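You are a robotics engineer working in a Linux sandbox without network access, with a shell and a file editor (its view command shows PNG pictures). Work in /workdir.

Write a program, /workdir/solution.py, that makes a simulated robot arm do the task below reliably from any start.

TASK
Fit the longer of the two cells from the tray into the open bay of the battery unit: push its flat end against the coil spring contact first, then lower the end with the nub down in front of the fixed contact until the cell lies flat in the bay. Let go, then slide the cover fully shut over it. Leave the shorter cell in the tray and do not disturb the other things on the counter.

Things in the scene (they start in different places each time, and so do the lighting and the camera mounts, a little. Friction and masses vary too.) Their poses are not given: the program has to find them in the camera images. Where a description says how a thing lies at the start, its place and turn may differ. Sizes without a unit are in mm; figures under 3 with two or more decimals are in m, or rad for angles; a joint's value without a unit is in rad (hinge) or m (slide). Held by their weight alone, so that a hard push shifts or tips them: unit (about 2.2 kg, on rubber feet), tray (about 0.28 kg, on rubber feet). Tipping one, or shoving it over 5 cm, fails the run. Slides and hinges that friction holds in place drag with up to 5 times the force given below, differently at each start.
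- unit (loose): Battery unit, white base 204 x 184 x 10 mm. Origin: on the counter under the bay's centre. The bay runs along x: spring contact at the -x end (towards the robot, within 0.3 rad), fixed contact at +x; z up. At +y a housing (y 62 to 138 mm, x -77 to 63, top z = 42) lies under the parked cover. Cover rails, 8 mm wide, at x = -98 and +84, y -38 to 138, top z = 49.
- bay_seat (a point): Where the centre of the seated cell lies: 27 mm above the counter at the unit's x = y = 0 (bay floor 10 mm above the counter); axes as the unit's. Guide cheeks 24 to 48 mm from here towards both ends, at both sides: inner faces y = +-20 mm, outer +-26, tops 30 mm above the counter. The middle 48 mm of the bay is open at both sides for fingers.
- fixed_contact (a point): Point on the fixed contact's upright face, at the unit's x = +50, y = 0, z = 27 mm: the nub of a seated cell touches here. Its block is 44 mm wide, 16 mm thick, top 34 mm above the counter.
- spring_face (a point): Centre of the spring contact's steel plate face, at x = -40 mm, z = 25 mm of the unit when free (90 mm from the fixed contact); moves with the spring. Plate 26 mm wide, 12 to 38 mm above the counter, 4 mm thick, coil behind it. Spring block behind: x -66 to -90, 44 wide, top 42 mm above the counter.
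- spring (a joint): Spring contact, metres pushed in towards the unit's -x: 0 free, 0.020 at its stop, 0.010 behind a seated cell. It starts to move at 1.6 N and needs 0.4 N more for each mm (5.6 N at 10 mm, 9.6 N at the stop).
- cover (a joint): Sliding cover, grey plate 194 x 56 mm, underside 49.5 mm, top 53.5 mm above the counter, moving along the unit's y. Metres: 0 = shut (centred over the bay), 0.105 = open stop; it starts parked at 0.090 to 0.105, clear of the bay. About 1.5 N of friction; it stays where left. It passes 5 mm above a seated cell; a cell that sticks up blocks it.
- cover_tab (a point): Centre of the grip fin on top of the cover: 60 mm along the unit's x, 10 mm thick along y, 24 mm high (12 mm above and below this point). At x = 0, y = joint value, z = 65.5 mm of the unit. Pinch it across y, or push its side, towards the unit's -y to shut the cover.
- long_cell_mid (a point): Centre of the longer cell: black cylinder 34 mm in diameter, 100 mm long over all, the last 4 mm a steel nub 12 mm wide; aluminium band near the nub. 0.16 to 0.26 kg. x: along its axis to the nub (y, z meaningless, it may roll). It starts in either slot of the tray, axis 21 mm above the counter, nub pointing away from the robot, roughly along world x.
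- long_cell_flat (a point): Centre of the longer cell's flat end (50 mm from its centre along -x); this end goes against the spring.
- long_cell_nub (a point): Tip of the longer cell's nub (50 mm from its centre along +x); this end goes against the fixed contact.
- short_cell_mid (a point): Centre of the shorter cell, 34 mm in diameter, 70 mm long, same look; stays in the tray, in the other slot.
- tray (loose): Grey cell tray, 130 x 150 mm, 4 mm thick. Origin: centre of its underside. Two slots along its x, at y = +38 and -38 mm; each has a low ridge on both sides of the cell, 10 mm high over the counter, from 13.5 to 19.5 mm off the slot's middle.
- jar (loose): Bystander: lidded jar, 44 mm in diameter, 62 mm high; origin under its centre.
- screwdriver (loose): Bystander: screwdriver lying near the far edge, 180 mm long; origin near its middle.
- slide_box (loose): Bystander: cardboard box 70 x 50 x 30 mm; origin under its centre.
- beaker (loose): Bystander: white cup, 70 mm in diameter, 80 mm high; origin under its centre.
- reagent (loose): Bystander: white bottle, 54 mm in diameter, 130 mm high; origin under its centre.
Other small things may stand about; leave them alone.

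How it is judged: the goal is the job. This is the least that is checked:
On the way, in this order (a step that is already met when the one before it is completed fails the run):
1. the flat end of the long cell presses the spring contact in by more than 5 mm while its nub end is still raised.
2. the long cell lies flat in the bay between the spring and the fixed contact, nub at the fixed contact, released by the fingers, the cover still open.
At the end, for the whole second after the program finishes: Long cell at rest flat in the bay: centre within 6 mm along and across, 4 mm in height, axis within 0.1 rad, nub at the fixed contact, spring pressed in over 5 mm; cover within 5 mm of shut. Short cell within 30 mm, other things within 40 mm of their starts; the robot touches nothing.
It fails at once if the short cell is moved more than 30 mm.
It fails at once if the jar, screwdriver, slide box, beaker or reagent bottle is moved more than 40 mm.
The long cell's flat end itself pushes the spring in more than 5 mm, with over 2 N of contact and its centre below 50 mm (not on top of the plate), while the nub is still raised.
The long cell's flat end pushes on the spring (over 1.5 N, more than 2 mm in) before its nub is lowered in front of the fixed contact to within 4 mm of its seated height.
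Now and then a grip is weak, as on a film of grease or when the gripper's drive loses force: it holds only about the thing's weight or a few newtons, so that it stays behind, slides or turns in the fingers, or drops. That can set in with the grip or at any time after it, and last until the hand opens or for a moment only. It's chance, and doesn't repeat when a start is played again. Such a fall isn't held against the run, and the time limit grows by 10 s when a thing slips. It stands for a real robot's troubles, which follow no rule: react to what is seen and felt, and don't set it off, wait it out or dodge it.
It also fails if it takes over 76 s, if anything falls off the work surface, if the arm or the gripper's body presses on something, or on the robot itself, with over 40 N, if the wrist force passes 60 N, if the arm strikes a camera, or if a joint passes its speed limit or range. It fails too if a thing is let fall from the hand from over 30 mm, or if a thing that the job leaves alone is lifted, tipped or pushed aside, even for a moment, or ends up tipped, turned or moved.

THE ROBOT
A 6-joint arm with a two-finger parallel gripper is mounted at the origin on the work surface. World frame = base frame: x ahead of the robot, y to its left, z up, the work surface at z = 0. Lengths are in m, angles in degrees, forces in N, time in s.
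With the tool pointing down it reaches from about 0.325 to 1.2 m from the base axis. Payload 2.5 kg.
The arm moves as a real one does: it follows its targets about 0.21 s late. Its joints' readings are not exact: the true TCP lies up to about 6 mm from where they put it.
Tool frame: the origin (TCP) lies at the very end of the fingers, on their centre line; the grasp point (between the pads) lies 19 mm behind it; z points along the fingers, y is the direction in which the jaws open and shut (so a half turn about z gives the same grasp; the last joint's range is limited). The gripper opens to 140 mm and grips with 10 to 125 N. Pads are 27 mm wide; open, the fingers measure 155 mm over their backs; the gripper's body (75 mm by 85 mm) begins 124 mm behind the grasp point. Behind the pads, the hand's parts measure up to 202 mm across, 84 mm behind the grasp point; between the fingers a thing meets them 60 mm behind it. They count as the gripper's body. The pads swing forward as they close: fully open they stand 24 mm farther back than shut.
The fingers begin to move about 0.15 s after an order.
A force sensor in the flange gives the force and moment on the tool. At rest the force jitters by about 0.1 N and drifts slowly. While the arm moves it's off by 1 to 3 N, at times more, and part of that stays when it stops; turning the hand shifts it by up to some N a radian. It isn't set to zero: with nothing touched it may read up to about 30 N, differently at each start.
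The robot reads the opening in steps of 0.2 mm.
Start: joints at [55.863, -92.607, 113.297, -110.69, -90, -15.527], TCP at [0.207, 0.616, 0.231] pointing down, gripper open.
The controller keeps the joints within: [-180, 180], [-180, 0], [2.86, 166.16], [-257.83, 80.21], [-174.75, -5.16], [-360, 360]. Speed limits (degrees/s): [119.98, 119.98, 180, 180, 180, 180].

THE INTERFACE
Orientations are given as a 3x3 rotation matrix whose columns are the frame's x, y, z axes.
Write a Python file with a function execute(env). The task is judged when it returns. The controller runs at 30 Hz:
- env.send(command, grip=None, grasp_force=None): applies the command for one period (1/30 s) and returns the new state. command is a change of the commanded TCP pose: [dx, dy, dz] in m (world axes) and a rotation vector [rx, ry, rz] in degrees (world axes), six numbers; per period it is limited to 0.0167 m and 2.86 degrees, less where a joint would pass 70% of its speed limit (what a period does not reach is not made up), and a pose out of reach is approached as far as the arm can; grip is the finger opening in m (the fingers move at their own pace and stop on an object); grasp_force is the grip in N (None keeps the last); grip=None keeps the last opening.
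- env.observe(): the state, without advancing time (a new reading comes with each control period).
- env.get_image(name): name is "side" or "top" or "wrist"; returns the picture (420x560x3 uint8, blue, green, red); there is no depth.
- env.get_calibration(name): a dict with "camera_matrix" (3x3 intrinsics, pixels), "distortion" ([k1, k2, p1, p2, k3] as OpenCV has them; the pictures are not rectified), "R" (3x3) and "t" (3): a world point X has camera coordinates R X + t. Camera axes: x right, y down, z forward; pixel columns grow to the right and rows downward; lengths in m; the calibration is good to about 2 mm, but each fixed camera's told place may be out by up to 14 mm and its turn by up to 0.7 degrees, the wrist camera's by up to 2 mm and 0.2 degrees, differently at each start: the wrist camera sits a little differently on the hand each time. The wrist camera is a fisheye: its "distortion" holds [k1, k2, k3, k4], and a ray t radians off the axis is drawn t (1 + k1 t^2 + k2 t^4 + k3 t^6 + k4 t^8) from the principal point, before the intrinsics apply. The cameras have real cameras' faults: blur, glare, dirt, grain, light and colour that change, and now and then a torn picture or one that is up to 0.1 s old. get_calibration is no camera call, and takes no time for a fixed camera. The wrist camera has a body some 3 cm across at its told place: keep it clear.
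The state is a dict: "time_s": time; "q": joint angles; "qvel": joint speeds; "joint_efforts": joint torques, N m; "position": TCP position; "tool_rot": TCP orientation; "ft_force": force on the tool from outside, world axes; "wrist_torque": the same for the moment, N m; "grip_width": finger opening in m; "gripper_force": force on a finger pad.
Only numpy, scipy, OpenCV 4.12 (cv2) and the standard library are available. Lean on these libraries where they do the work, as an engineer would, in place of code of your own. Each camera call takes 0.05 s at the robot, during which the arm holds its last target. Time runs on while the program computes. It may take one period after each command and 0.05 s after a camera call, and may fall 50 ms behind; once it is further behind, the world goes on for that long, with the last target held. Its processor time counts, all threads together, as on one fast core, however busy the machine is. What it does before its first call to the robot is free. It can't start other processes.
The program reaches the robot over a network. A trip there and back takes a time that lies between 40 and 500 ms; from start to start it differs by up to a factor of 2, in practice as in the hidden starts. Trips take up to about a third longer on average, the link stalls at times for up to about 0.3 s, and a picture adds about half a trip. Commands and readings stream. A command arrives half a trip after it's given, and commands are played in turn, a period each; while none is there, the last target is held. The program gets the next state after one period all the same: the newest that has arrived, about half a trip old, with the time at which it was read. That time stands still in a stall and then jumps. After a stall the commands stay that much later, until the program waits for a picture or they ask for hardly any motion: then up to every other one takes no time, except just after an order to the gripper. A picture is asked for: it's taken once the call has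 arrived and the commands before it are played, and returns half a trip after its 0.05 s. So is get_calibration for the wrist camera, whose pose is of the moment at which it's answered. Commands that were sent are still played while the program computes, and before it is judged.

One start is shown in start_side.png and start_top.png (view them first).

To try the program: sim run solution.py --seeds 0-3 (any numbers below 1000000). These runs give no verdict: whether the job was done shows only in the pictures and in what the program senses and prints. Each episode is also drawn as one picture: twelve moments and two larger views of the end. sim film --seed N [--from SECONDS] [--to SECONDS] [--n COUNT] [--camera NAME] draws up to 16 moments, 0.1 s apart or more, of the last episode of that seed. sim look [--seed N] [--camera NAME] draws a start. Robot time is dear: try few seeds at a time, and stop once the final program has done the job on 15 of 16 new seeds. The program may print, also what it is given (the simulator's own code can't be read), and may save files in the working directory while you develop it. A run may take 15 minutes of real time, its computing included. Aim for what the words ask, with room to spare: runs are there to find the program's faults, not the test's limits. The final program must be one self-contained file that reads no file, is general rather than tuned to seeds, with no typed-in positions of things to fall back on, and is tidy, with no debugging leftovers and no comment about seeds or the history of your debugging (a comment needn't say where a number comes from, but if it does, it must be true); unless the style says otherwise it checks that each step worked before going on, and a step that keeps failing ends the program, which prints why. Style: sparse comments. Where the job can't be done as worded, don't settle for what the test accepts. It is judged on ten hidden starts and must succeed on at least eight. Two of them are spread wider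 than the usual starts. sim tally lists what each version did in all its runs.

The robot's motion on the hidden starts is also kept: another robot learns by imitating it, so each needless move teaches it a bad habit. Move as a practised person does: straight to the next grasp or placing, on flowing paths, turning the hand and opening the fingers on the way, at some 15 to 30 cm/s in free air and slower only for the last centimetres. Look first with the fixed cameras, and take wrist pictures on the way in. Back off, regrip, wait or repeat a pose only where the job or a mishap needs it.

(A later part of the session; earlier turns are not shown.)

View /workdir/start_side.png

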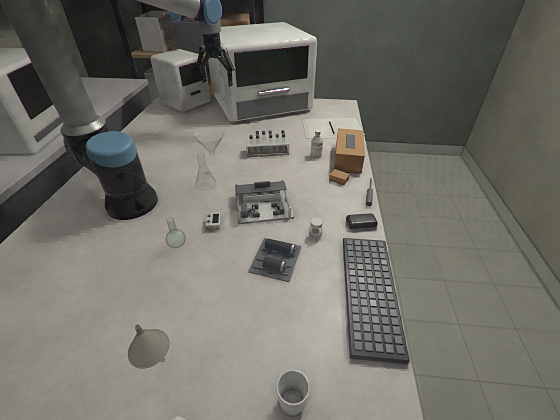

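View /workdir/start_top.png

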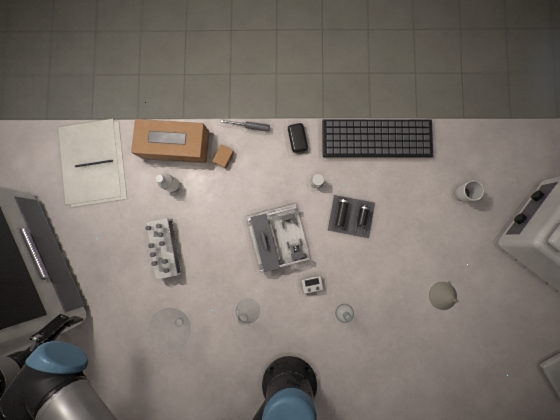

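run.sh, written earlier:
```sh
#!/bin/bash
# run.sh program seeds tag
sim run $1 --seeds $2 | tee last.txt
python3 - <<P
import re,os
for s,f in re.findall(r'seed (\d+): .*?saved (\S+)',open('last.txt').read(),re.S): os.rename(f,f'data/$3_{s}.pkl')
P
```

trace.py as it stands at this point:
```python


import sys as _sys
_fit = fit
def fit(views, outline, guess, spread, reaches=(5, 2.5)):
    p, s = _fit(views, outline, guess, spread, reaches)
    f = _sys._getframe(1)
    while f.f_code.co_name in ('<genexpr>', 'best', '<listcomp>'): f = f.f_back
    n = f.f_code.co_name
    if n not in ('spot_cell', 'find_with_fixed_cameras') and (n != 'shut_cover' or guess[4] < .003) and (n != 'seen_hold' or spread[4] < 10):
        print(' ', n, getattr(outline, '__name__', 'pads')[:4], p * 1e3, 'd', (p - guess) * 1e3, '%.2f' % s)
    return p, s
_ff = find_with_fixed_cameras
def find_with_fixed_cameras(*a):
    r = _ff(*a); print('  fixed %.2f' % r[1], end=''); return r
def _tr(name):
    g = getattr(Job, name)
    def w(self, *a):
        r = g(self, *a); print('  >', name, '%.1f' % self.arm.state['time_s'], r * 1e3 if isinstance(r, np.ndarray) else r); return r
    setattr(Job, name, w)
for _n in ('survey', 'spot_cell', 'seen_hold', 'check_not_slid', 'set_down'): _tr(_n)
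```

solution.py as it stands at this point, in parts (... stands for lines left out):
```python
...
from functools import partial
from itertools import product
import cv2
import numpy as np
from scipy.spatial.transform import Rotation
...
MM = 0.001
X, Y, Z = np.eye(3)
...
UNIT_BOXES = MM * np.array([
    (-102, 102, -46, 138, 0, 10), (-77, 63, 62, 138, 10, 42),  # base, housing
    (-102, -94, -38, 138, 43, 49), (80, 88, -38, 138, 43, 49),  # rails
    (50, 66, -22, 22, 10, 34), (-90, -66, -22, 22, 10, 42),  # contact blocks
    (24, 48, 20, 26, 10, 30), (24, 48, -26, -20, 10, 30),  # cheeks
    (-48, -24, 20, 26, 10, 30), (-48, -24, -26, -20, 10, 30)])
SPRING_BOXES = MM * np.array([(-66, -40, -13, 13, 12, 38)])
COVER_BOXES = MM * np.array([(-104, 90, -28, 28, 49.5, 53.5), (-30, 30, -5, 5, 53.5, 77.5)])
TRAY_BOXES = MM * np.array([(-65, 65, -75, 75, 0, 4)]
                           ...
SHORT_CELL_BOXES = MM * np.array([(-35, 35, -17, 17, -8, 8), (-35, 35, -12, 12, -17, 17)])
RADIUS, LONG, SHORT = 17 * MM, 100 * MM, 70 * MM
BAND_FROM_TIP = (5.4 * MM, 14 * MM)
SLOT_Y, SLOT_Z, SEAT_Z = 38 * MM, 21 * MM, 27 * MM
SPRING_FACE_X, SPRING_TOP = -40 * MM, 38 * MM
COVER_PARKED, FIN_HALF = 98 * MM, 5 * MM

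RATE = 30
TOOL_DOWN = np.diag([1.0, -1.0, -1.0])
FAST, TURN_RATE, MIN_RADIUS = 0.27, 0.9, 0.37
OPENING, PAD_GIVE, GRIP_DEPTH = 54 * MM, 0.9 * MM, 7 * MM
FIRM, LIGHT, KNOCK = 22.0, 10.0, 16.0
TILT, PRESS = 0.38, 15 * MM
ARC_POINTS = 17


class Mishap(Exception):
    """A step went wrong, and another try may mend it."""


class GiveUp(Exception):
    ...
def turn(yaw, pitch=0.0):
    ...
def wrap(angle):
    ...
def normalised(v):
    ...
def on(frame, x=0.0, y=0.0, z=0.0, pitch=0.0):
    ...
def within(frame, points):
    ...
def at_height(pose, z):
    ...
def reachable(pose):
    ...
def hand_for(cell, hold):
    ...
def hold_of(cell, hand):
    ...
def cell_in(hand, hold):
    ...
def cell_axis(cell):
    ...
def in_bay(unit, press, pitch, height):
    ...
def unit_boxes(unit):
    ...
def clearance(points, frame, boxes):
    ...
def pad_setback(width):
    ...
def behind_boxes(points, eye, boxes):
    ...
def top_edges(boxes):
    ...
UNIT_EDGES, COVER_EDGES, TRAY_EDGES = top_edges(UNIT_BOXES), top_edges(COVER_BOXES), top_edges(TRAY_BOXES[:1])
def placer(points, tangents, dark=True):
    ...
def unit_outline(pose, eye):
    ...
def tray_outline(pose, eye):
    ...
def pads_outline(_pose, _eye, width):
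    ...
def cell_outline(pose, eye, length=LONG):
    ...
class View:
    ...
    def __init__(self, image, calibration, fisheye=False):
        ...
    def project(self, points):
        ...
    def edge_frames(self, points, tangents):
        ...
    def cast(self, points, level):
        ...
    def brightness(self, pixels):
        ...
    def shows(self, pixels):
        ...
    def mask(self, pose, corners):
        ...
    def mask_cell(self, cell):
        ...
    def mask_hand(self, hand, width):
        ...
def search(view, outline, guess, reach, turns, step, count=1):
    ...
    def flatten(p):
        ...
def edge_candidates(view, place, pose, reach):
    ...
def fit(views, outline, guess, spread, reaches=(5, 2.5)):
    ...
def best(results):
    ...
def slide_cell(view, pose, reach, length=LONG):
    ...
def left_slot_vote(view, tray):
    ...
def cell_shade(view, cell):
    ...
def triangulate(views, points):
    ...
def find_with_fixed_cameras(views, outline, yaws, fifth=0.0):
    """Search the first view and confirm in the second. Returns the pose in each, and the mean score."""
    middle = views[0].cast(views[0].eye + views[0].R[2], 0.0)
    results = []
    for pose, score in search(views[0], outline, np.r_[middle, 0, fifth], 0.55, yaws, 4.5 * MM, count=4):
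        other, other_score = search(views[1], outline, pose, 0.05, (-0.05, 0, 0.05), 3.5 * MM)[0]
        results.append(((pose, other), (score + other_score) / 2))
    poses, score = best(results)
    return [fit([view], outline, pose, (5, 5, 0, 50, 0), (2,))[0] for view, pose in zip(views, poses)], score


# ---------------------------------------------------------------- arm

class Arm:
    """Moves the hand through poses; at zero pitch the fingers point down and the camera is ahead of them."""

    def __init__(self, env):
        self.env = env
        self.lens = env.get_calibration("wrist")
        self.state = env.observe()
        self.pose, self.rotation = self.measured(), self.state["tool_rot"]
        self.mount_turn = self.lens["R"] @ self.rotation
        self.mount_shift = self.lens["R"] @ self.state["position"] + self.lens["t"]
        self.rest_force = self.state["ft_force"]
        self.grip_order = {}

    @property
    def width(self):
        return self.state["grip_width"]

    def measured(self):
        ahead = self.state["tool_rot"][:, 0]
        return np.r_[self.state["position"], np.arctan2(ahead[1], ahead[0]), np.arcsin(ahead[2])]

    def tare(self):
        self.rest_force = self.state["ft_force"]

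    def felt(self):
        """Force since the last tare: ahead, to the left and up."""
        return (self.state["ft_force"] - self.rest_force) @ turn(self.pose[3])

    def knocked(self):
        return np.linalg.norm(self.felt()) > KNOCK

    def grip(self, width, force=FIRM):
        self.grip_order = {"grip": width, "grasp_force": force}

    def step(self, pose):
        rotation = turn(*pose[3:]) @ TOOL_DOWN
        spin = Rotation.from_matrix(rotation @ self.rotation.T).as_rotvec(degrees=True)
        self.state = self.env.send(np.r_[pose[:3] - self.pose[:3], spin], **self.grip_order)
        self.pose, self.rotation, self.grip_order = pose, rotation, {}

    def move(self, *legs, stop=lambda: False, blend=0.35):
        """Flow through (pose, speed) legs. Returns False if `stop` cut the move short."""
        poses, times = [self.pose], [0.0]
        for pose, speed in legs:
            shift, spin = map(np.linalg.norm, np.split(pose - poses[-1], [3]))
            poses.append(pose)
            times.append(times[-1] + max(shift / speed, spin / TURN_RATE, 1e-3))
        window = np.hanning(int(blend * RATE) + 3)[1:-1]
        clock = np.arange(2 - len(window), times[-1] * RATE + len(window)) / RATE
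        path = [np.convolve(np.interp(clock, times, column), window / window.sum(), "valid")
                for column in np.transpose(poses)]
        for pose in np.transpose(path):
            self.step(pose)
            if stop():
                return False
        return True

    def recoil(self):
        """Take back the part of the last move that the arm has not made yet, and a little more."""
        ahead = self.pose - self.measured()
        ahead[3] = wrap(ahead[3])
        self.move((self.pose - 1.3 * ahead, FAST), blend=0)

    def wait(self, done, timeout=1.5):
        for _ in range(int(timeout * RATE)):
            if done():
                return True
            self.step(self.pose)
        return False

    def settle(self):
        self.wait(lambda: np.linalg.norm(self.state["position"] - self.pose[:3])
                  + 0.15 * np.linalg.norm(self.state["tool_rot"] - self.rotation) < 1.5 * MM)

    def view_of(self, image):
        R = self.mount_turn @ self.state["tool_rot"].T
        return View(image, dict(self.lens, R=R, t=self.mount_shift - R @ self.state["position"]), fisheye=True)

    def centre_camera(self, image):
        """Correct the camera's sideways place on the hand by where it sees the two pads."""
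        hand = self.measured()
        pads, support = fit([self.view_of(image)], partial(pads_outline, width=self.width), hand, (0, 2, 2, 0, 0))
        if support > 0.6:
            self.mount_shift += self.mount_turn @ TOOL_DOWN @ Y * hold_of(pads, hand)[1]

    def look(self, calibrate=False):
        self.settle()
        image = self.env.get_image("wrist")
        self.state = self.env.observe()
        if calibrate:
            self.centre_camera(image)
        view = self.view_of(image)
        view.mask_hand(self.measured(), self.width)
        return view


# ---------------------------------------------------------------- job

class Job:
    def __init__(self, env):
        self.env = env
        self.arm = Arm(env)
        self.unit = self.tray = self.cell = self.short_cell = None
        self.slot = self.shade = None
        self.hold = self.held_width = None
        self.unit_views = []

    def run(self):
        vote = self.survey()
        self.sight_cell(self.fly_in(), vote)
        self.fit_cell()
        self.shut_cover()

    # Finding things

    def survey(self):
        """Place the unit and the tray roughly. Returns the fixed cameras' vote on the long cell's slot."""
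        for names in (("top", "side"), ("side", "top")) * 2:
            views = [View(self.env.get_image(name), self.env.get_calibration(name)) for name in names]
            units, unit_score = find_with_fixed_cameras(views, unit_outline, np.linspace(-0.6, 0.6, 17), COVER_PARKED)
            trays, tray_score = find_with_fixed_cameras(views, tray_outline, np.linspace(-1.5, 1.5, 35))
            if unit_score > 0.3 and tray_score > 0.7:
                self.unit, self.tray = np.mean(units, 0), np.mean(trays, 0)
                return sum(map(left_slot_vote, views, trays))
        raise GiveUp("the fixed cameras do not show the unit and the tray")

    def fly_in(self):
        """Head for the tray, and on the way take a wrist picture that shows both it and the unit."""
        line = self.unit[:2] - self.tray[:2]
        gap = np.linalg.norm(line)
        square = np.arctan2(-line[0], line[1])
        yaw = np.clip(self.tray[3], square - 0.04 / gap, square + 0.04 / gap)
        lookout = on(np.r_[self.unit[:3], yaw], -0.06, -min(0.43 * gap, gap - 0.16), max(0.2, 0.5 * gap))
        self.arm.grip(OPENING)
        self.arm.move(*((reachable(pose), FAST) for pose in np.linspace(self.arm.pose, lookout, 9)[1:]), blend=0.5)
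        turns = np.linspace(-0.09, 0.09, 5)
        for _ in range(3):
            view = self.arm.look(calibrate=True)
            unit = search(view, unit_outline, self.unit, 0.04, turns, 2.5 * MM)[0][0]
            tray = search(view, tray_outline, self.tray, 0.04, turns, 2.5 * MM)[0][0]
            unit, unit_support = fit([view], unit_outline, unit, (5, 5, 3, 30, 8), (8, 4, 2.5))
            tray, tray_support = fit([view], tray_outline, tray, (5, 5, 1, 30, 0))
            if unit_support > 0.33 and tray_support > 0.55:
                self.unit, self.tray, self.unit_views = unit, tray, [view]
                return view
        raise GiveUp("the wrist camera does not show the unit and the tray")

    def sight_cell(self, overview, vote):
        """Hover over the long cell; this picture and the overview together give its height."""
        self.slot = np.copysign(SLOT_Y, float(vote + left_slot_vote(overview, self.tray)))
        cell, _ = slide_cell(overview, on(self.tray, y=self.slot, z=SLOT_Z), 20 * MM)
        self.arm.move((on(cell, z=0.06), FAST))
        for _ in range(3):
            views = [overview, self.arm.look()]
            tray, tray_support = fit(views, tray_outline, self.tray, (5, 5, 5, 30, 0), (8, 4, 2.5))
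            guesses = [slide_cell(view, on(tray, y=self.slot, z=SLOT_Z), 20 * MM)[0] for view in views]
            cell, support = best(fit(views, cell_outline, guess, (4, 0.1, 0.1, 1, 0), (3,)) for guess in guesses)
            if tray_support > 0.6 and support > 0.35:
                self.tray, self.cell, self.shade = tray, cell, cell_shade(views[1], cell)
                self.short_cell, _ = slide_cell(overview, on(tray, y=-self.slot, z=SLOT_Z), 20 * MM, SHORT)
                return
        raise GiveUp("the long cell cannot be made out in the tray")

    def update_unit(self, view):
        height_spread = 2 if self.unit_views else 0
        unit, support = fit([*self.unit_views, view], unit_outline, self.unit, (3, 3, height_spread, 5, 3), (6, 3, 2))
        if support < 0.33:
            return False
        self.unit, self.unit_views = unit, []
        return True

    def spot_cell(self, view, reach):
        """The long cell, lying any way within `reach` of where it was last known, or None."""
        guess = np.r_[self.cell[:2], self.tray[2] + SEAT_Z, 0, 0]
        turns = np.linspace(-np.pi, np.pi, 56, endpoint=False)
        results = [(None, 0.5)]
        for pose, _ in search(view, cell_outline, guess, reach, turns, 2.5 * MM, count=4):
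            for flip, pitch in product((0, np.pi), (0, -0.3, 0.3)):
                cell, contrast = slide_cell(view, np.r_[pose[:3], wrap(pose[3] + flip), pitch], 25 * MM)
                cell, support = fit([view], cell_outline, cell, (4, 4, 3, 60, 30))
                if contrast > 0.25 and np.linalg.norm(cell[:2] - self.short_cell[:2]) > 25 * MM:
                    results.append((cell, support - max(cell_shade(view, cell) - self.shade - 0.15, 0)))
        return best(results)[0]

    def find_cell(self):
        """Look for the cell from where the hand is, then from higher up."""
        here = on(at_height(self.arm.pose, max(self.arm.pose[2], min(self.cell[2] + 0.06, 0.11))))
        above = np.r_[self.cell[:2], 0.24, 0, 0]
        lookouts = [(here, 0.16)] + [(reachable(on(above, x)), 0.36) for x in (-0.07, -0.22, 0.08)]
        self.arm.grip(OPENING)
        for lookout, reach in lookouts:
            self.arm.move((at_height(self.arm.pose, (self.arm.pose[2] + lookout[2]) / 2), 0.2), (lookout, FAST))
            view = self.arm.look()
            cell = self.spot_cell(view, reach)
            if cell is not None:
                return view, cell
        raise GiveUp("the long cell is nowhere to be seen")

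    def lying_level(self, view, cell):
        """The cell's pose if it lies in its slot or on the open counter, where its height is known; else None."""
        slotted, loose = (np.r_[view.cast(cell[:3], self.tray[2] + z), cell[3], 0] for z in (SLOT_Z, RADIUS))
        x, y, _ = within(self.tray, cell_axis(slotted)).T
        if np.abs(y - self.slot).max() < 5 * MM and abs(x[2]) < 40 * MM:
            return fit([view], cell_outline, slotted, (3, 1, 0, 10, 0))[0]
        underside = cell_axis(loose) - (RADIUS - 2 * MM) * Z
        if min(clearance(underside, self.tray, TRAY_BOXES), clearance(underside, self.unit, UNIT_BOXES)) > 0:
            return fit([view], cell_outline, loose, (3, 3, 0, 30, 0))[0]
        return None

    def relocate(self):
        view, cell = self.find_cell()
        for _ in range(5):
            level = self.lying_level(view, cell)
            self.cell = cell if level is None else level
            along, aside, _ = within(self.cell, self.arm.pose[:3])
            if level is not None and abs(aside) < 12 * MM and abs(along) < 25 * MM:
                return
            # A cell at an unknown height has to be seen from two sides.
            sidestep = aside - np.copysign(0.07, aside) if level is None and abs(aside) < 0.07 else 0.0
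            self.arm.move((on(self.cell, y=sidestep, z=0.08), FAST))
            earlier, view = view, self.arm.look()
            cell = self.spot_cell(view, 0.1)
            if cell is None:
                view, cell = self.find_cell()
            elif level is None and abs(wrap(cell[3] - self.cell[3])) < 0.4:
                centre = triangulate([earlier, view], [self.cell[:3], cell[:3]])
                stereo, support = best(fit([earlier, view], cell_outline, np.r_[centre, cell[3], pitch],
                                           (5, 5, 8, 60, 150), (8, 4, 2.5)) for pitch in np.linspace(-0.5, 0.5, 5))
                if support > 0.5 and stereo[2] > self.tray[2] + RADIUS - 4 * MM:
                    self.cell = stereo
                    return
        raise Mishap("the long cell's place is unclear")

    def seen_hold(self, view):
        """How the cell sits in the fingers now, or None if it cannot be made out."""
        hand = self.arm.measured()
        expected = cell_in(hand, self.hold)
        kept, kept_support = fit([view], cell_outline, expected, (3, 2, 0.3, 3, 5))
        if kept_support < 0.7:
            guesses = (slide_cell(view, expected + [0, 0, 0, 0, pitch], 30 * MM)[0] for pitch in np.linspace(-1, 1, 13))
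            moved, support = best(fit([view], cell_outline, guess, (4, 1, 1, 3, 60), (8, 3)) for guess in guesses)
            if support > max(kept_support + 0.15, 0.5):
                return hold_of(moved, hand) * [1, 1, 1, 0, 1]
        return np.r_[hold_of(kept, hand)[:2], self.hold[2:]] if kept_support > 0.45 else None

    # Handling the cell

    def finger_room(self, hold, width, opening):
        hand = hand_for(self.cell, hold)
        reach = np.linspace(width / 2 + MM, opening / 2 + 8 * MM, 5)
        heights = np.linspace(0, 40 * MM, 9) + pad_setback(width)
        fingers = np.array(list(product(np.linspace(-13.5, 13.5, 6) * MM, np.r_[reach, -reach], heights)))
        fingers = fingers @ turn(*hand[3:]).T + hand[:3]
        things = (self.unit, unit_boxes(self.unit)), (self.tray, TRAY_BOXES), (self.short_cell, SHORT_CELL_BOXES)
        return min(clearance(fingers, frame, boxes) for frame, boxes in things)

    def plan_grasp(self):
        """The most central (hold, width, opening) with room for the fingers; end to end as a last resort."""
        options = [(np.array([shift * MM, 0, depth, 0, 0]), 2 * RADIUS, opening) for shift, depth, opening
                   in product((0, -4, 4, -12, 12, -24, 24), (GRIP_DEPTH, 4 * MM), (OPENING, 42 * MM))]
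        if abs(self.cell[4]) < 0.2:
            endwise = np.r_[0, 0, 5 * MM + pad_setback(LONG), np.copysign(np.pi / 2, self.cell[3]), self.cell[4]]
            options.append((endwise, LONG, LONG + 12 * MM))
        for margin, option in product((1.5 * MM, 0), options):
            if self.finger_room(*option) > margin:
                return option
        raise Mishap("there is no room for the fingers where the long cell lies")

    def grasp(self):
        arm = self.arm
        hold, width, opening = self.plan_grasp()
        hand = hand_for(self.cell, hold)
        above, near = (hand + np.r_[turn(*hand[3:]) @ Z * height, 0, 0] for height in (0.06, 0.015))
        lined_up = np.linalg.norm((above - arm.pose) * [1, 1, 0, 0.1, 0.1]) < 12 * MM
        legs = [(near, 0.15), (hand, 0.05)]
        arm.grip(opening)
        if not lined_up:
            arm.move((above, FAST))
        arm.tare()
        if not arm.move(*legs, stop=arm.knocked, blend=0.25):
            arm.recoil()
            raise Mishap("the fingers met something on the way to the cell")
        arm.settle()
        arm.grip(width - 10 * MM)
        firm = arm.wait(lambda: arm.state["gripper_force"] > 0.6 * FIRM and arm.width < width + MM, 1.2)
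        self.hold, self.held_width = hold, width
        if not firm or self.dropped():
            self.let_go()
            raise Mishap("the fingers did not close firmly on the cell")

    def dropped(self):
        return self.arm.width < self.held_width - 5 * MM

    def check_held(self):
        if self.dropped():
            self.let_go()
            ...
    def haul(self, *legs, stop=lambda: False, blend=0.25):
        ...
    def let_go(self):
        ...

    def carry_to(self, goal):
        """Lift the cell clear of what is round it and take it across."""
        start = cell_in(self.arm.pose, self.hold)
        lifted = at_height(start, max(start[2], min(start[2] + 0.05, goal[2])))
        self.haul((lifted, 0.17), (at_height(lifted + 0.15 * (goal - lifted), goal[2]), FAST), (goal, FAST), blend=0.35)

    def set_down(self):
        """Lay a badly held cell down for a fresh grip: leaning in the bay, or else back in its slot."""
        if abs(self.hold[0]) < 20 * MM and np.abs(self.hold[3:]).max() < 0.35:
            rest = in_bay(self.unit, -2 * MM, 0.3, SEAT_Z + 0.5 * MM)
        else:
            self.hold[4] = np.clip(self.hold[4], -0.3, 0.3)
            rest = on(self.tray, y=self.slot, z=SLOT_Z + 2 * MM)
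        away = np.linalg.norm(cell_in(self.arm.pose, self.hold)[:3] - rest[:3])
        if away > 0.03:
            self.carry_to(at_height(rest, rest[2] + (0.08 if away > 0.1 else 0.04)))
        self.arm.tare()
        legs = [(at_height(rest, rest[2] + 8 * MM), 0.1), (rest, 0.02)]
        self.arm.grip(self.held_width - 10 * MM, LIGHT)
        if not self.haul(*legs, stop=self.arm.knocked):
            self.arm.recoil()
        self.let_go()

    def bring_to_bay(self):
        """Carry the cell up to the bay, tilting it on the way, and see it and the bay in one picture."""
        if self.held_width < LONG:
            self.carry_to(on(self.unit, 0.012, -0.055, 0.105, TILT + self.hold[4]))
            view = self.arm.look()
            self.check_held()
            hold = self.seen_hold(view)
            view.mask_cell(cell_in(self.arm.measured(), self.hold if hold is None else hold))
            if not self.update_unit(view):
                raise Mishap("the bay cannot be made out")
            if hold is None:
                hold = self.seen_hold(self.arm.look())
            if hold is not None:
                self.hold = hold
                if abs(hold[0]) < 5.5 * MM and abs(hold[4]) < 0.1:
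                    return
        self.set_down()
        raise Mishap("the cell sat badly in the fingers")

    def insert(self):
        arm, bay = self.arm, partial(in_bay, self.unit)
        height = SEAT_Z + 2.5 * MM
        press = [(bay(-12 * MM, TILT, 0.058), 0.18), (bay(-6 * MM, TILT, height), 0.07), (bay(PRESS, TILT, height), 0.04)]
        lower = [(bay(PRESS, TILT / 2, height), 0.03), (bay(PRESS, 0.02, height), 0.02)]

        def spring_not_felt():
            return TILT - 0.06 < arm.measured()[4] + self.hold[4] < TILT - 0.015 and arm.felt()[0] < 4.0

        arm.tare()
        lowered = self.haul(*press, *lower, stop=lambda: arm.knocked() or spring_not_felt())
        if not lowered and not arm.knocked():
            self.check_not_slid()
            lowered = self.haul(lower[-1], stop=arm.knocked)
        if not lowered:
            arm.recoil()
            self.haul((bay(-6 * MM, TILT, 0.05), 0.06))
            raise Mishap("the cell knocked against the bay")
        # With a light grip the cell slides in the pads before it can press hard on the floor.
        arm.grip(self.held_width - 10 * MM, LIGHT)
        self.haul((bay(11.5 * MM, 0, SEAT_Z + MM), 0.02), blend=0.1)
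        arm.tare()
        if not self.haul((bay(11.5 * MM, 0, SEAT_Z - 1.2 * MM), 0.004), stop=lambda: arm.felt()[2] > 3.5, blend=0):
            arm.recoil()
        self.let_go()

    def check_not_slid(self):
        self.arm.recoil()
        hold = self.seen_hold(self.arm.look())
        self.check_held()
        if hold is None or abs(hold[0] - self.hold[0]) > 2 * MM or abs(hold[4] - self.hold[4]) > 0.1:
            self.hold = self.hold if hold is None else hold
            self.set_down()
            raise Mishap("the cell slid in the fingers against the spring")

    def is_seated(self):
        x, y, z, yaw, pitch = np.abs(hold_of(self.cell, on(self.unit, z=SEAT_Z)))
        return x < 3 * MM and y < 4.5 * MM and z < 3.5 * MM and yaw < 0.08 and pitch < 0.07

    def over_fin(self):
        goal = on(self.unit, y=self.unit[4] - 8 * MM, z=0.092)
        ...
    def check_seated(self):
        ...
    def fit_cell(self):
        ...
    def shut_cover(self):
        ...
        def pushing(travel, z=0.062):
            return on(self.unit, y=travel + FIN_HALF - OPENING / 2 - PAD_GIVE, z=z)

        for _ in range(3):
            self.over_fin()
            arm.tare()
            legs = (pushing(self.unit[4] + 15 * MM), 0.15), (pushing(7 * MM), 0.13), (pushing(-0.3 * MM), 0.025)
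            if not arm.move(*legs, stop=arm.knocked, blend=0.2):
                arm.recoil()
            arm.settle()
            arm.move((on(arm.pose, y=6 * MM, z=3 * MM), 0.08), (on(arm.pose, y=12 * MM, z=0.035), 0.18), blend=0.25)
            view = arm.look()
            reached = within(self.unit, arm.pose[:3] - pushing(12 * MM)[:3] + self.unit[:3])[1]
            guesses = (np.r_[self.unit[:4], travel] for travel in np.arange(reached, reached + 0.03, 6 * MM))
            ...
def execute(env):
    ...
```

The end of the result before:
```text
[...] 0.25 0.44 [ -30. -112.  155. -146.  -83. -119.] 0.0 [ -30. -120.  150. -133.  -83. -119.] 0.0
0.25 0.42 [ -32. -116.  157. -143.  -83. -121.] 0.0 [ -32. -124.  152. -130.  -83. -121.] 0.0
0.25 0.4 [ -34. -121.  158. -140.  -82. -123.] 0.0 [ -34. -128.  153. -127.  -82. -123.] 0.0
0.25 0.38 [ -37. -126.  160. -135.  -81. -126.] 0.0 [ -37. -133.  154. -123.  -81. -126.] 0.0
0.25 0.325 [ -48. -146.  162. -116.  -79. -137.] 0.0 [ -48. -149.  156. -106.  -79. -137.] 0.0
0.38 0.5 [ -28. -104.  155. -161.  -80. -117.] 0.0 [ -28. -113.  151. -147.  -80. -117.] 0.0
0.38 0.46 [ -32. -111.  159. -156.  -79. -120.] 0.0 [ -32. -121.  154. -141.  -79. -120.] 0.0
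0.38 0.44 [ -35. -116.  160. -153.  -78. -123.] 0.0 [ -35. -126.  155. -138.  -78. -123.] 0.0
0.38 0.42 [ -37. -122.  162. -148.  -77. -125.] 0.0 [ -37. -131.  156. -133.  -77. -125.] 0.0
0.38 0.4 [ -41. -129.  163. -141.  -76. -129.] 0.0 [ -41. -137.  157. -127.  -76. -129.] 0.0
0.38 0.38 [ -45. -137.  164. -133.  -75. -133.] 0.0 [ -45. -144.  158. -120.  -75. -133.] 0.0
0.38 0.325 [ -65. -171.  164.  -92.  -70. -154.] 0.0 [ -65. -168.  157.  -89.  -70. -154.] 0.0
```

```bash
cd /workdir; cat > ed.py <<'E'
s=open('solution.py').read()
def rep(a,b):
    global s
    assert s.count(a)==1,(s.count(a),a)
    s=s.replace(a,b)
def between(a,b,new):
    global s
    i=s.index(a); j=s.index(b,i); s=s[:i]+new+s[j:]
def save(): open('solution.py','w').write(s)
E
python3 - <<'E'
from ed import *
between('OPENING, PAD_GIVE','ARC_POINTS =','''HAND_LENGTH, MIN_WRIST_RADIUS = 0.36, 0.35
OPENING, PAD_GIVE, PAD_HALF, GRIP_DEPTH = 54 * MM, 0.9 * MM, 13.5 * MM, 5.5 * MM
GRIP_FORCE, KNOCK = 22.0, 16.0
TILT, PRESS = 0.35, 15 * MM
''')
rep('''    def grip(self, width, force=FIRM):
        self.grip_order = {"grip": width, "grasp_force": force}''','''    def grip(self, width):
        self.grip_order = {"grip": width, "grasp_force": GRIP_FORCE}''')
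between('    def sight_cell','    def spot_cell','''    def sight_cell(self, overview, vote):
        """Hover over the long cell; this picture and the overview together give the counter's height."""
        self.slot = np.copysign(SLOT_Y, float(vote + left_slot_vote(overview, self.tray)))
        cell, _ = slide_cell(overview, on(self.tray, y=self.slot, z=SLOT_Z), 20 * MM)
        self.arm.move((on(cell, z=0.06), FAST))
        for _ in range(3):
            view = self.arm.look()
            tray, tray_support = fit([overview, view], tray_outline, self.tray, (5, 5, 5, 30, 0), (8, 4, 2.5))
            tray, _ = fit([view], tray_outline, at_height(tray, (tray[2] + self.unit[2]) / 2), (1, 1, 0, 2, 0), (3,))
            guesses = [slide_cell(v, on(tray, y=self.slot, z=SLOT_Z), 20 * MM)[0] for v in (overview, view)]
            cell, support = best(fit([view], cell_outline, guess, (3, 0.1, 0, 1, 0), (3,)) for guess in guesses)
            if tray_support > 0.6 and support > 0.35:
                self.tray, self.cell, self.shade = tray, cell, cell_shade(view, cell)
                self.short_cell, _ = slide_cell(overview, on(tray, y=-self.slot, z=SLOT_Z), 20 * MM, SHORT)
                return
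        raise GiveUp("the long cell cannot be made out in the tray")

    def update_unit(self, view):
        unit, _ = fit([*self.unit_views, view], unit_outline, self.unit, (3, 3, 2 * len(self.unit_views), 5, 3), (6, 3))
        # Giving the unit the tray's height makes that height's error cancel between grasping and seating.
        unit, support = fit([view], unit_outline, at_height(unit, self.tray[2]), (1, 1, 0, 1, 2), (2.5,))
        if support > 0.25:
            self.unit, self.unit_views = unit, []
        return support > 0.25

''')
between('    def seen_hold','    # Handling','''    def seen_hold(self, view):
        """How the cell sits in the fingers now, or None if it cannot be made out."""
        hand = self.arm.measured()
        expected = cell_in(hand, self.hold)
        cell, support = fit([view], cell_outline, expected, (3, 2, 0, 3, 30))
        if support < 0.75:
            guesses = (slide_cell(view, expected + [0, 0, 0, 0, pitch], 30 * MM)[0] for pitch in np.linspace(-1, 1, 13))
            moved = best(fit([view], cell_outline, guess, (4, 1, 0.5, 3, 60), (8, 3)) for guess in guesses)
            if moved[1] > support + 0.12:
                cell, support = moved
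        if support < 0.45:
            return None
        hold = hold_of(cell, hand)
        turned = abs(hold[4] - self.hold[4]) > 0.1
        return np.r_[hold[:3], 0, hold[4] if turned else self.hold[4]]

''')
rep('np.linspace(-13.5, 13.5, 6) * MM','np.linspace(-PAD_HALF, PAD_HALF, 6)')
between('        options = [(np.array','        if abs(self.cell[4]) < 0.2','''        lean = self.lean()
        depths = GRIP_DEPTH - 0.7 * PAD_HALF * lean, 3 * MM
        options = [(np.array([shift * MM, 0, depth, 0, lean]), 2 * RADIUS, opening) for shift, depth, opening
                   in product((0, -4, 4, -12, 12, -24, 24), depths, (OPENING, 42 * MM))]
''')
rep('''    def finger_room(''','''    def lean(self):
        """Outward lean of the hand at the grasp that keeps the wrist off the robot's base when the cell is tilted."""
        allowed_tilt = (np.hypot(*self.unit[:2]) - MIN_WRIST_RADIUS) / HAND_LENGTH
        return np.clip(TILT - allowed_tilt, 0, 0.2)

    def finger_room(''')
between('        arm.settle()\n        arm.grip(width - 10','    def dropped','''        for _ in range(3):
            arm.settle()
            arm.grip(width - 10 * MM)
            firm = arm.wait(lambda: arm.state["gripper_force"] > 0.6 * GRIP_FORCE, 1.2)
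            closed = arm.wait(lambda: arm.width < width + MM, 0.3)
            self.hold, self.held_width = hold, width
            self.check_held()
            if firm and closed:
                return
            self.let_go()
            if firm and abs(self.cell[2] - self.tray[2] - SLOT_Z) < 2 * MM:
                print("The fingers caught the tray's ridges.")
                self.tray[2] += 3 * MM
                arm.move((arm.pose + np.r_[3 * MM * Z, 0, 0], 0.03), blend=0.1)
            else:
                print("The fingers did not close firmly on the cell.")
        raise Mishap("the cell cannot be gripped here")

''')
between('    def set_down','    def is_seated','''    def set_down(self):
        """Lay a badly held cell down for a fresh grip: leaning in the bay, or else back in its slot."""
        if abs(self.hold[0]) < 20 * MM and np.abs(self.hold[3:] - [0, self.lean()]).max() < 0.3:
            rest = in_bay(self.unit, -2 * MM, 0.3, SEAT_Z + 1.5 * MM)
        else:
            pitch = self.hold[4] - np.clip(self.hold[4], -0.4, 0.6)
            slant = LONG / 2 * abs(np.sin(pitch)) + RADIUS * (np.cos(pitch) - 1)
            rest = on(self.tray, y=self.slot, z=SLOT_Z + slant + (2 + 6 * abs(self.hold[4] - pitch)) * MM, pitch=pitch)
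        away = np.linalg.norm(cell_in(self.arm.pose, self.hold)[:3] - rest[:3])
        if away > 0.03:
            self.carry_to(at_height(rest, rest[2] + (0.08 if away > 0.1 else 0.04)))
        self.arm.tare()
        if not self.haul((at_height(rest, rest[2] + 4 * MM), 0.1), (rest, 0.012), stop=self.arm.knocked):
            self.arm.recoil()
        self.arm.settle()
        self.let_go()

    def bring_to_bay(self):
        """Carry the cell up to the bay, tilting it on the way, and see it and the bay in one picture."""
        if self.held_width < LONG:
            self.carry_to(on(self.unit, 0.012, -0.055, 0.105, TILT))
            view = self.arm.look()
            self.check_held()
            hold = self.seen_hold(view)
            view.mask_cell(cell_in(self.arm.measured(), self.hold if hold is None else hold))
            if not self.update_unit(view):
                raise Mishap("the bay cannot be made out")
            if hold is None:
                hold = self.seen_hold(self.arm.look())
            if hold is not None:
                self.hold = hold
                if abs(hold[0]) < 5.5 * MM and abs(hold[4] - self.lean()) < 0.1:
                    return
        self.set_down()
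        raise Mishap("the cell sat badly in the fingers")

    def haul_in_bay(self, *legs):
        """Move the cell through (press, pitch, height, speed) legs; back out if it knocks against anything."""
        if not self.haul(*((in_bay(self.unit, *leg[:3]), leg[3]) for leg in legs), stop=self.arm.knocked, blend=0.2):
            self.arm.recoil()
            self.haul((in_bay(self.unit, -6 * MM, TILT, 0.05), 0.06))
            raise Mishap("the cell knocked against the bay")

    def insert(self):
        arm, height = self.arm, SEAT_Z + 2.5 * MM
        arm.tare()
        self.haul_in_bay((-12 * MM, TILT, 0.058, 0.18), (-6 * MM, TILT, height, 0.07), (PRESS, TILT, height, 0.04))
        if not arm.wait(lambda: arm.felt()[0] > 4.0, 0.7):
            self.check_not_slid()
        self.haul_in_bay((PRESS, TILT / 2, height, 0.03), (PRESS, 0.02, height, 0.02),
                         (12 * MM, 0, SEAT_Z + 1.5 * MM, 0.02))
        arm.tare()
        seated = in_bay(self.unit, 12 * MM, 0, SEAT_Z - 0.4 * MM)
        if not self.haul((seated, 3.5 * MM), stop=lambda: arm.felt()[2] > 4.0, blend=0):
            arm.recoil()
        self.let_go()

    def check_not_slid(self):
        hold = self.seen_hold(self.arm.look())
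        self.check_held()
        if hold is None or abs(hold[0] - self.hold[0]) > 2 * MM or abs(hold[4] - self.hold[4]) > 0.1:
            self.hold = self.hold if hold is None else hold
            self.set_down()
            raise Mishap("the cell slid in the fingers against the spring")

''')
rep('''            reached = within(self.unit, arm.pose[:3] - pushing(12 * MM)[:3] + self.unit[:3])[1]
''','')
rep('''            arm.settle()
            arm.move((on(arm.pose, y=6''','''            arm.settle()
            reached = within(pushing(0), arm.state["position"])[1]
            arm.move((on(arm.pose, y=6''')
save()
E
sed -i "s/if n not in ('spot_cell', 'find_with_fixed_cameras')/if n not in ('spot_cell', 'find_with_fixed_cameras', 'relocate')/; s/'set_down'): _tr/'set_down', 'plan_grasp'): _tr/" trace.py
cat >> trace.py <<'E'
_rl = Job.relocate
def _rl2(self):
    _rl(self); print('  relocated', self.cell * 1e3, 'in unit', hold_of(self.cell, on(self.unit)) * 1e3, 'in tray', hold_of(self.cell, self.tray) * 1e3)
Job.relocate = _rl2
E
cat solution.py trace.py rec.py > dev.py; ./run.sh dev.py 108,127,3,4,5,6 c
```

```text
seed 108: ran (20.55 s, 0.6 s of it while the program computed)
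  peaks (forces smoothed over 0.04 s; joint_speed as a share of its limit): {'wrist_N': 9.65, 'joint_speed': 0.37}
  printed:
      fixed 0.46  fixed 0.97  > survey 0.1 0.9705665
      centre_camera pads [ 408.9 -100.1  217.6  -53.3   -0. ] d [-0.   1.  -2.7  0.   0. ] 0.99
      fly_in unit [469.4  89.6  -5.  -90.7  93.9] d [ 0.3  4.8 -5.  -1.7 -4.1] 0.83
      fly_in tray [ 407.  -343.1   -1.   311.1   -0. ] d [-1.1 -1.8 -1.   0.4 -0. ] 0.96
      sight_cell tray [ 406.9 -346.4   -6.5  310.8    0. ] d [-0.1 -3.3 -5.5 -0.3  0. ] 0.89
      sight_cell tray [ 407.4 -346.4   -5.7  311.5    0. ] d [ 0.5 -0.  -0.   0.7  0. ] 0.95
      sight_cell cell [ 394.7 -310.6   15.3  311.6    0. ] d [-0.1 -0.  -0.   0.   0. ] 0.93
      sight_cell cell [ 394.7 -310.6   15.3  311.6    0. ] d [-0.1 -0.  -0.   0.   0. ] 0.93
      > plan_grasp 6.8 (array([0., 0., 0., 0., 0.]), 0.034, 0.054)
      > seen_hold 11.0 [-0.2  0.   5.6  0.   0. ]
      update_unit unit [468.7  89.6  -5.6 -92.6  92.8] d [-0.7  0.  -0.6 -1.9 -1.2] 0.70
      update_unit unit [468.3  88.6  -5.7 -92.1  93.4] d [-0.4 -1.  -0.   0.6  0.6] 0.76
      check_seated cell [466.6  87.8  21.3 -92.6  -0. ] d [-1.7 -0.8 -0.  -0.5 -0. ] 0.81
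      check_seated cell [470.6  89.   27.8 -90.7 130. ] d [-1.7  0.8 -0.   1.4 -0. ] 0.65
      check_seated cell [476.3  89.1  35.1 -90.8 280. ] d [-3.1  1.5 -0.   1.2 -0. ] 0.48
      shut_cover unit [467.1  88.3  -5.7 -94.3   0.1] d [-1.2 -0.4 -0.  -2.2 -0.2] 0.74
    Done: the long cell is seated and the cover is shut.
    saved data/r_45009.pkl
seed 127: ran (19.92 s, 0.55 s of it while the program computed)
  peaks (forces smoothed over 0.04 s; joint_speed as a share of its limit): {'wrist_N': 9.69, 'joint_speed': 0.36}
  printed:
      fixed 0.44  fixed 0.96  > survey 0.1 -0.7998074
      centre_camera pads [484.8  17.7 199.2 166.2  -0. ] d [ 0.   1.5 -0.8  0.  -0. ] 0.95
      fly_in unit [528.7  80.9  -5.3 248.4  96.6] d [ 0.1  2.8 -5.3  9.7 -1.4] 0.84
      fly_in tray [ 525.8 -137.9   -0.8  888.5    0. ] d [ 0.1 -0.5 -0.8  6.7  0. ] 0.97
      sight_cell tray [ 525.3 -140.3   -6.5  887.9    0. ] d [-0.4 -2.5 -5.7 -0.5  0. ] 0.93
      sight_cell tray [ 525.7 -140.7   -5.9  888.9    0. ] d [ 0.3 -0.4  0.   0.9  0. ] 0.96
      sight_cell cell [ 561.5 -155.5   15.1  888.5    0. ] d [-1.2 -0.1  0.  -0.4  0. ] 0.71
      sight_cell cell [ 562.5 -156.3   15.1  888.5    0. ] d [ 0.4 -0.2  0.  -0.4  0. ] 0.82
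      > plan_grasp 6.5 (array([0., 0., 0., 0., 0.]), 0.034, 0.054)
      > seen_hold 10.4 [-0.4 -0.   5.6  0.   0. ]
      update_unit unit [529.   80.9  -5.4 248.3  96.6] d [ 0.2  0.  -0.1 -0.1  0. ] 0.82
      update_unit unit [529.3  81.1  -5.9 248.7  96.7] d [ 0.4  0.2 -0.   0.4  0.1] 0.81
      check_seated cell [527.8  79.8  21.1 249.3  -0. ] d [-1.6 -1.3 -0.   0.6 -0. ] 0.78
      check_seated cell [531.5  82.6  27.6 249.6 130. ] d [-1.8  0.5 -0.   0.9 -0. ] 0.56
      check_seated cell [539.9  85.4  34.9 248.3 280. ] d [-0.3  1.5 -0.  -0.4  0. ] 0.37
      shut_cover unit [527.5  80.1  -5.9 242.3   0.6] d [-1.9 -1.  -0.  -6.4 -0. ] 0.75
    Done: the long cell is seated and the cover is shut.
    saved data/r_55941.pkl
seed 3: ran (37.78 s, 1.94 s of it while the program computed)
  peaks (forces smoothed over 0.04 s; joint_speed as a share of its limit): {'wrist_N': 6.95, 'joint_speed': 0.3}
  printed:
      fixed 0.43  fixed 0.97  > survey 0.1 -0.77285343
      centre_camera pads [524.1 -61.5 203.1 -78.3  -0. ] d [ 0.   0.7  3.1  0.  -0. ] 0.89
      fly_in unit [580.6  14.6  -2.2  52.1 100.2] d [ 1.3  3.4 -2.2  8.   2.2] 0.73
      fly_in tray [ 564.5 -213.8   -0.7  -76.3    0. ] d [ 1.1  0.3 -0.7  2.2  0. ] 0.97
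      sight_cell tray [ 564.7 -214.5   -2.9  -76.6   -0. ] d [ 0.2 -0.7 -2.1 -0.4 -0. ] 0.90
      sight_cell tray [ 565.  -214.6   -2.5  -77.5    0. ] d [ 0.3 -0.1  0.  -0.8  0. ] 0.89
      sight_cell cell [ 560.8 -252.4   18.5  -77.6    0. ] d [-0.3  0.  -0.  -0.2  0. ] 0.69
      sight_cell cell [ 560.8 -252.4   18.5  -77.6    0. ] d [-0.3  0.  -0.  -0.2  0. ] 0.69
      > plan_grasp 6.7 (array([0., 0., 0., 0., 0.]), 0.034, 0.054)
    At 9.3 s: the cell slipped out of the fingers.
      > spot_cell 10.3 [  573.5  -271.7    28.  -3248.3   290. ]
      > spot_cell 15.0 [  546.3  -177.8    26.8 -3133.1   219.4]
      > spot_cell 16.7 [ 542.  -263.6   23.9  -90.6   -4.8]
      > spot_cell 21.2 [ 557.5 -269.8   19.1  -92.5 -318.8]
      > spot_cell 22.7 [ 561.6 -246.9   22.3 -107.8  -19.1]
      > spot_cell 24.2 [ 558.6 -251.    12.2  -82.8  -70.5]
      relocated [ 560.  -250.8   15.7  -76.9  -30.2] in unit [ -34.3 -264.    18.  -129.   -30.2] in tray [ -2.2 -36.5  18.3   0.5 -30.2]
      > plan_grasp 24.2 (array([0., 0., 0., 0., 0.]), 0.034, 0.054)
      > seen_hold 28.3 [-0.3 -0.3  5.6  0.   0. ]
      update_unit unit [580.3  15.3  -5.   52.8 100.8] d [-0.3  0.7 -2.8  0.7  0.5] 0.71
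      update_unit unit [580.1  15.1  -2.5  52.6  99.5] d [-0.2 -0.2  0.  -0.2 -1.2] 0.72
      check_seated cell [578.8  14.6  24.5  51.6   0. ] d [-1.2 -0.5 -0.  -1.   0. ] 0.78
      check_seated cell [582.2  16.6  30.9  53.3 130. ] d [-1.8  1.3 -0.   0.6  0. ] 0.62
      check_seated cell [590.9  17.4  38.3  53.  280. ] d [-0.3  1.8 -0.   0.4 -0. ] 0.32
      shut_cover unit [579.8  14.3  -2.5  48.3   0.8] d [-0.3 -0.8  0.  -4.4 -0. ] 0.70
    Done: the long cell is seated and the cover is shut.
    saved data/r_27527.pkl
seed 4: ran (19.75 s, 0.6 s of it while the program computed)
  peaks (forces smoothed over 0.04 s; joint_speed as a share of its limit): {'wrist_N': 28.35, 'joint_speed': 0.34}
  printed:
      fixed 0.44  fixed 0.97  > survey 0.1 1.022928
      centre_camera pads [434.1 -51.3 202.8 -88.8  -0. ] d [ 0.   0.7  2.8  0.  -0. ] 0.83
      fly_in unit [ 507.    55.4   -6.  -249.8  104.3] d [-1.7 -2.5 -6.  -0.8  6.3] 0.81
      fly_in tray [ 470.4 -210.1   -1.2  -80.6   -0. ] d [ 0.4 -0.1 -1.2  8.4 -0. ] 0.90
      sight_cell tray [ 470.  -211.8   -5.7  -80.2   -0. ] d [-0.4 -1.7 -4.4  0.4 -0. ] 0.83
      sight_cell tray [ 470.2 -212.    -5.9  -79.5   -0. ] d [ 0.2 -0.2 -0.   0.7 -0. ] 0.76
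      sight_cell cell [ 481.9 -175.1   15.1  -79.9    0. ] d [-1.3 -0.2 -0.  -0.3  0. ] 0.77
      sight_cell cell [ 481.9 -175.    15.1  -79.8    0. ] d [-0.3 -0.2 -0.  -0.3  0. ] 0.77
      > plan_grasp 6.5 (array([0., 0., 0., 0., 0.]), 0.034, 0.054)
      > seen_hold 10.2 [ 0.1 -0.   5.5  0.   0. ]
      update_unit unit [ 507.    55.    -5.3 -249.9  103.8] d [ 0.  -0.4  0.8 -0.1 -0.5] 0.77
      update_unit unit [ 507.2   54.6   -5.9 -249.2  104.2] d [ 0.2 -0.3 -0.   0.8  0.4] 0.81
      check_seated cell [ 506.2   53.6   21.1 -248.7   -0. ] d [-1.  -1.  -0.   0.4 -0. ] 0.83
      check_seated cell [ 510.4   54.7   27.6 -247.9  130. ] d [-0.7  1.  -0.   1.2 -0. ] 0.57
      check_seated cell [ 516.6   54.    34.9 -249.3  280. ] d [-1.5  2.1 -0.  -0.2  0. ] 0.42
      shut_cover unit [ 505.9   54.6   -5.9 -249.2    0.6] d [-1.3 -0.1 -0.  -0.1 -0.2] 0.71
    Done: the long cell is seated and the cover is shut.
    saved data/r_74468.pkl
seed 5: ran (29.52 s, 0.59 s of it while the program computed)
  peaks (forces smoothed over 0.04 s; joint_speed as a share of its limit): {'wrist_N': 19.2, 'joint_speed': 0.31}
  printed:
      fixed 0.48  fixed 0.93  > survey 0.1 -1.1565557
      centre_camera pads [ 479.4  -43.8  194.  -199.8   -0. ] d [-0.   0.2 -6.   0.   0. ] 0.83
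      fly_in unit [ 570.6  103.4   -9.6 -134.2   99.9] d [ 0.3  3.5 -9.6 -2.2  1.9] 0.73
      fly_in tray [ 530.3 -268.3   -0.9 -197.     0. ] d [-1.2 -2.2 -0.9  2.9 -0. ] 0.98
      sight_cell tray [ 531.4 -269.5   -7.5 -196.7   -0. ] d [ 1.1 -1.2 -6.6  0.3 -0. ] 0.79
      sight_cell tray [ 531.5 -269.4   -8.5 -199.2   -0. ] d [ 0.1  0.1  0.  -2.5 -0. ] 0.91
      sight_cell cell [ 522.1 -306.2   12.5 -199.6   -0. ] d [ 0.1 -0.   0.  -0.4 -0. ] 0.87
      sight_cell cell [ 522.1 -306.2   12.5 -199.6   -0. ] d [ 0.1 -0.   0.  -0.4 -0. ] 0.87
      > plan_grasp 7.5 (array([0., 0., 0., 0., 0.]), 0.034, 0.054)
      > seen_hold 12.1 [-1.1 -0.4  5.9  0.   0. ]
      update_unit unit [ 571.1  100.9   -5.7 -131.4   98.8] d [ 0.5 -2.5  3.9  2.8 -1.1] 0.67
      update_unit unit [ 572.1  101.2   -8.5 -130.6   99.4] d [1.  0.3 0.  0.8 0.5] 0.73
      check_seated cell [ 569.9  100.1   18.5 -130.7   -0. ] d [-2.2 -1.1 -0.  -0.1 -0. ] 0.87
      check_seated cell [ 574.   101.7   24.9 -128.4  130. ] d [-2.   1.  -0.   2.1 -0. ] 0.70
      check_seated cell [ 583.   101.2   32.3 -130.7  280. ] d [-0.2  1.4 -0.  -0.1  0. ] 0.43
    The cover does not look shut yet.
    The cover does not look shut yet.
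    The cover does not look shut yet.
    Stopped: the cover does not shut.
    saved data/r_75363.pkl
seed 6: ran (21.87 s, 0.56 s of it while the program computed)
  peaks (forces smoothed over 0.04 s; joint_speed as a share of its limit): {'wrist_N': 12.05, 'joint_speed': 0.35}
  printed:
      fixed 0.45  fixed 0.96  > survey 0.1 -0.75057286
      centre_camera pads [564.5  34.5 203.  160.4   0. ] d [ 0.   0.2  3.   0.  -0. ] 0.98
      fly_in unit [612.4  61.2  -5.8 -74.1  99.5] d [-3.1  1.9 -5.8 -1.7  1.5] 0.68
      fly_in tray [ 602.3 -116.2   -0.9  383.2   -0. ] d [ 0.3 -0.2 -0.9 -1.2 -0. ] 0.92
      sight_cell tray [ 602.6 -116.8   -2.1  381.3   -0. ] d [ 0.4 -0.6 -1.2 -1.8 -0. ] 0.86
      sight_cell tray [ 602.6 -116.7   -4.   378.5   -0. ] d [-0.   0.1  0.  -2.9  0. ] 0.89
      sight_cell cell [ 605.5 -156.4   17.   378.8   -0. ] d [ 0.  -0.  -0.   0.4 -0. ] 0.84
      sight_cell cell [ 605.5 -156.4   17.   378.8   -0. ] d [ 0.  -0.  -0.   0.4 -0. ] 0.84
      > plan_grasp 7.2 (array([0., 0., 0., 0., 0.]), 0.034, 0.054)
      > seen_hold 11.2 [-0.1 -0.1  5.5  0.   0. ]
      update_unit unit [612.6  61.2  -2.8 -75.4  98.5] d [ 0.3  0.   3.  -1.4 -1. ] 0.67
      update_unit unit [613.   62.1  -4.  -75.9  98.3] d [ 0.3  0.9  0.  -0.4 -0.2] 0.69
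      check_seated cell [613.1  61.   23.  -75.5  -0. ] d [ 0.1 -1.1 -0.   0.3 -0. ] 0.87
      check_seated cell [617.1  62.6  29.5 -73.9 130. ] d [ 0.1  0.8 -0.   1.9 -0. ] 0.65
      check_seated cell [622.3  60.5  36.9 -75.3 280. ] d [-1.8 -0.7  0.   0.5 -0. ] 0.44
      shut_cover unit [612.5  63.5  -4.  -75.   -0.1] d [-0.5  1.4  0.   0.8 -0.8] 0.70
    Done: the long cell is seated and the cover is shut.
    saved data/r_17718.pkl
seed 3 drawn, picture: /workdir/pics/film_16_3.png
seed 4 drawn, picture: /workdir/pics/film_16_4.png
seed 5 drawn, picture: /workdir/pics/film_16_5.png
seed 6 drawn, picture: /workdir/pics/film_16_6.png
seed 108 drawn, picture: /workdir/pics/film_16_108.png
seed 127 drawn, picture: /workdir/pics/film_16_127.png
6 run
```

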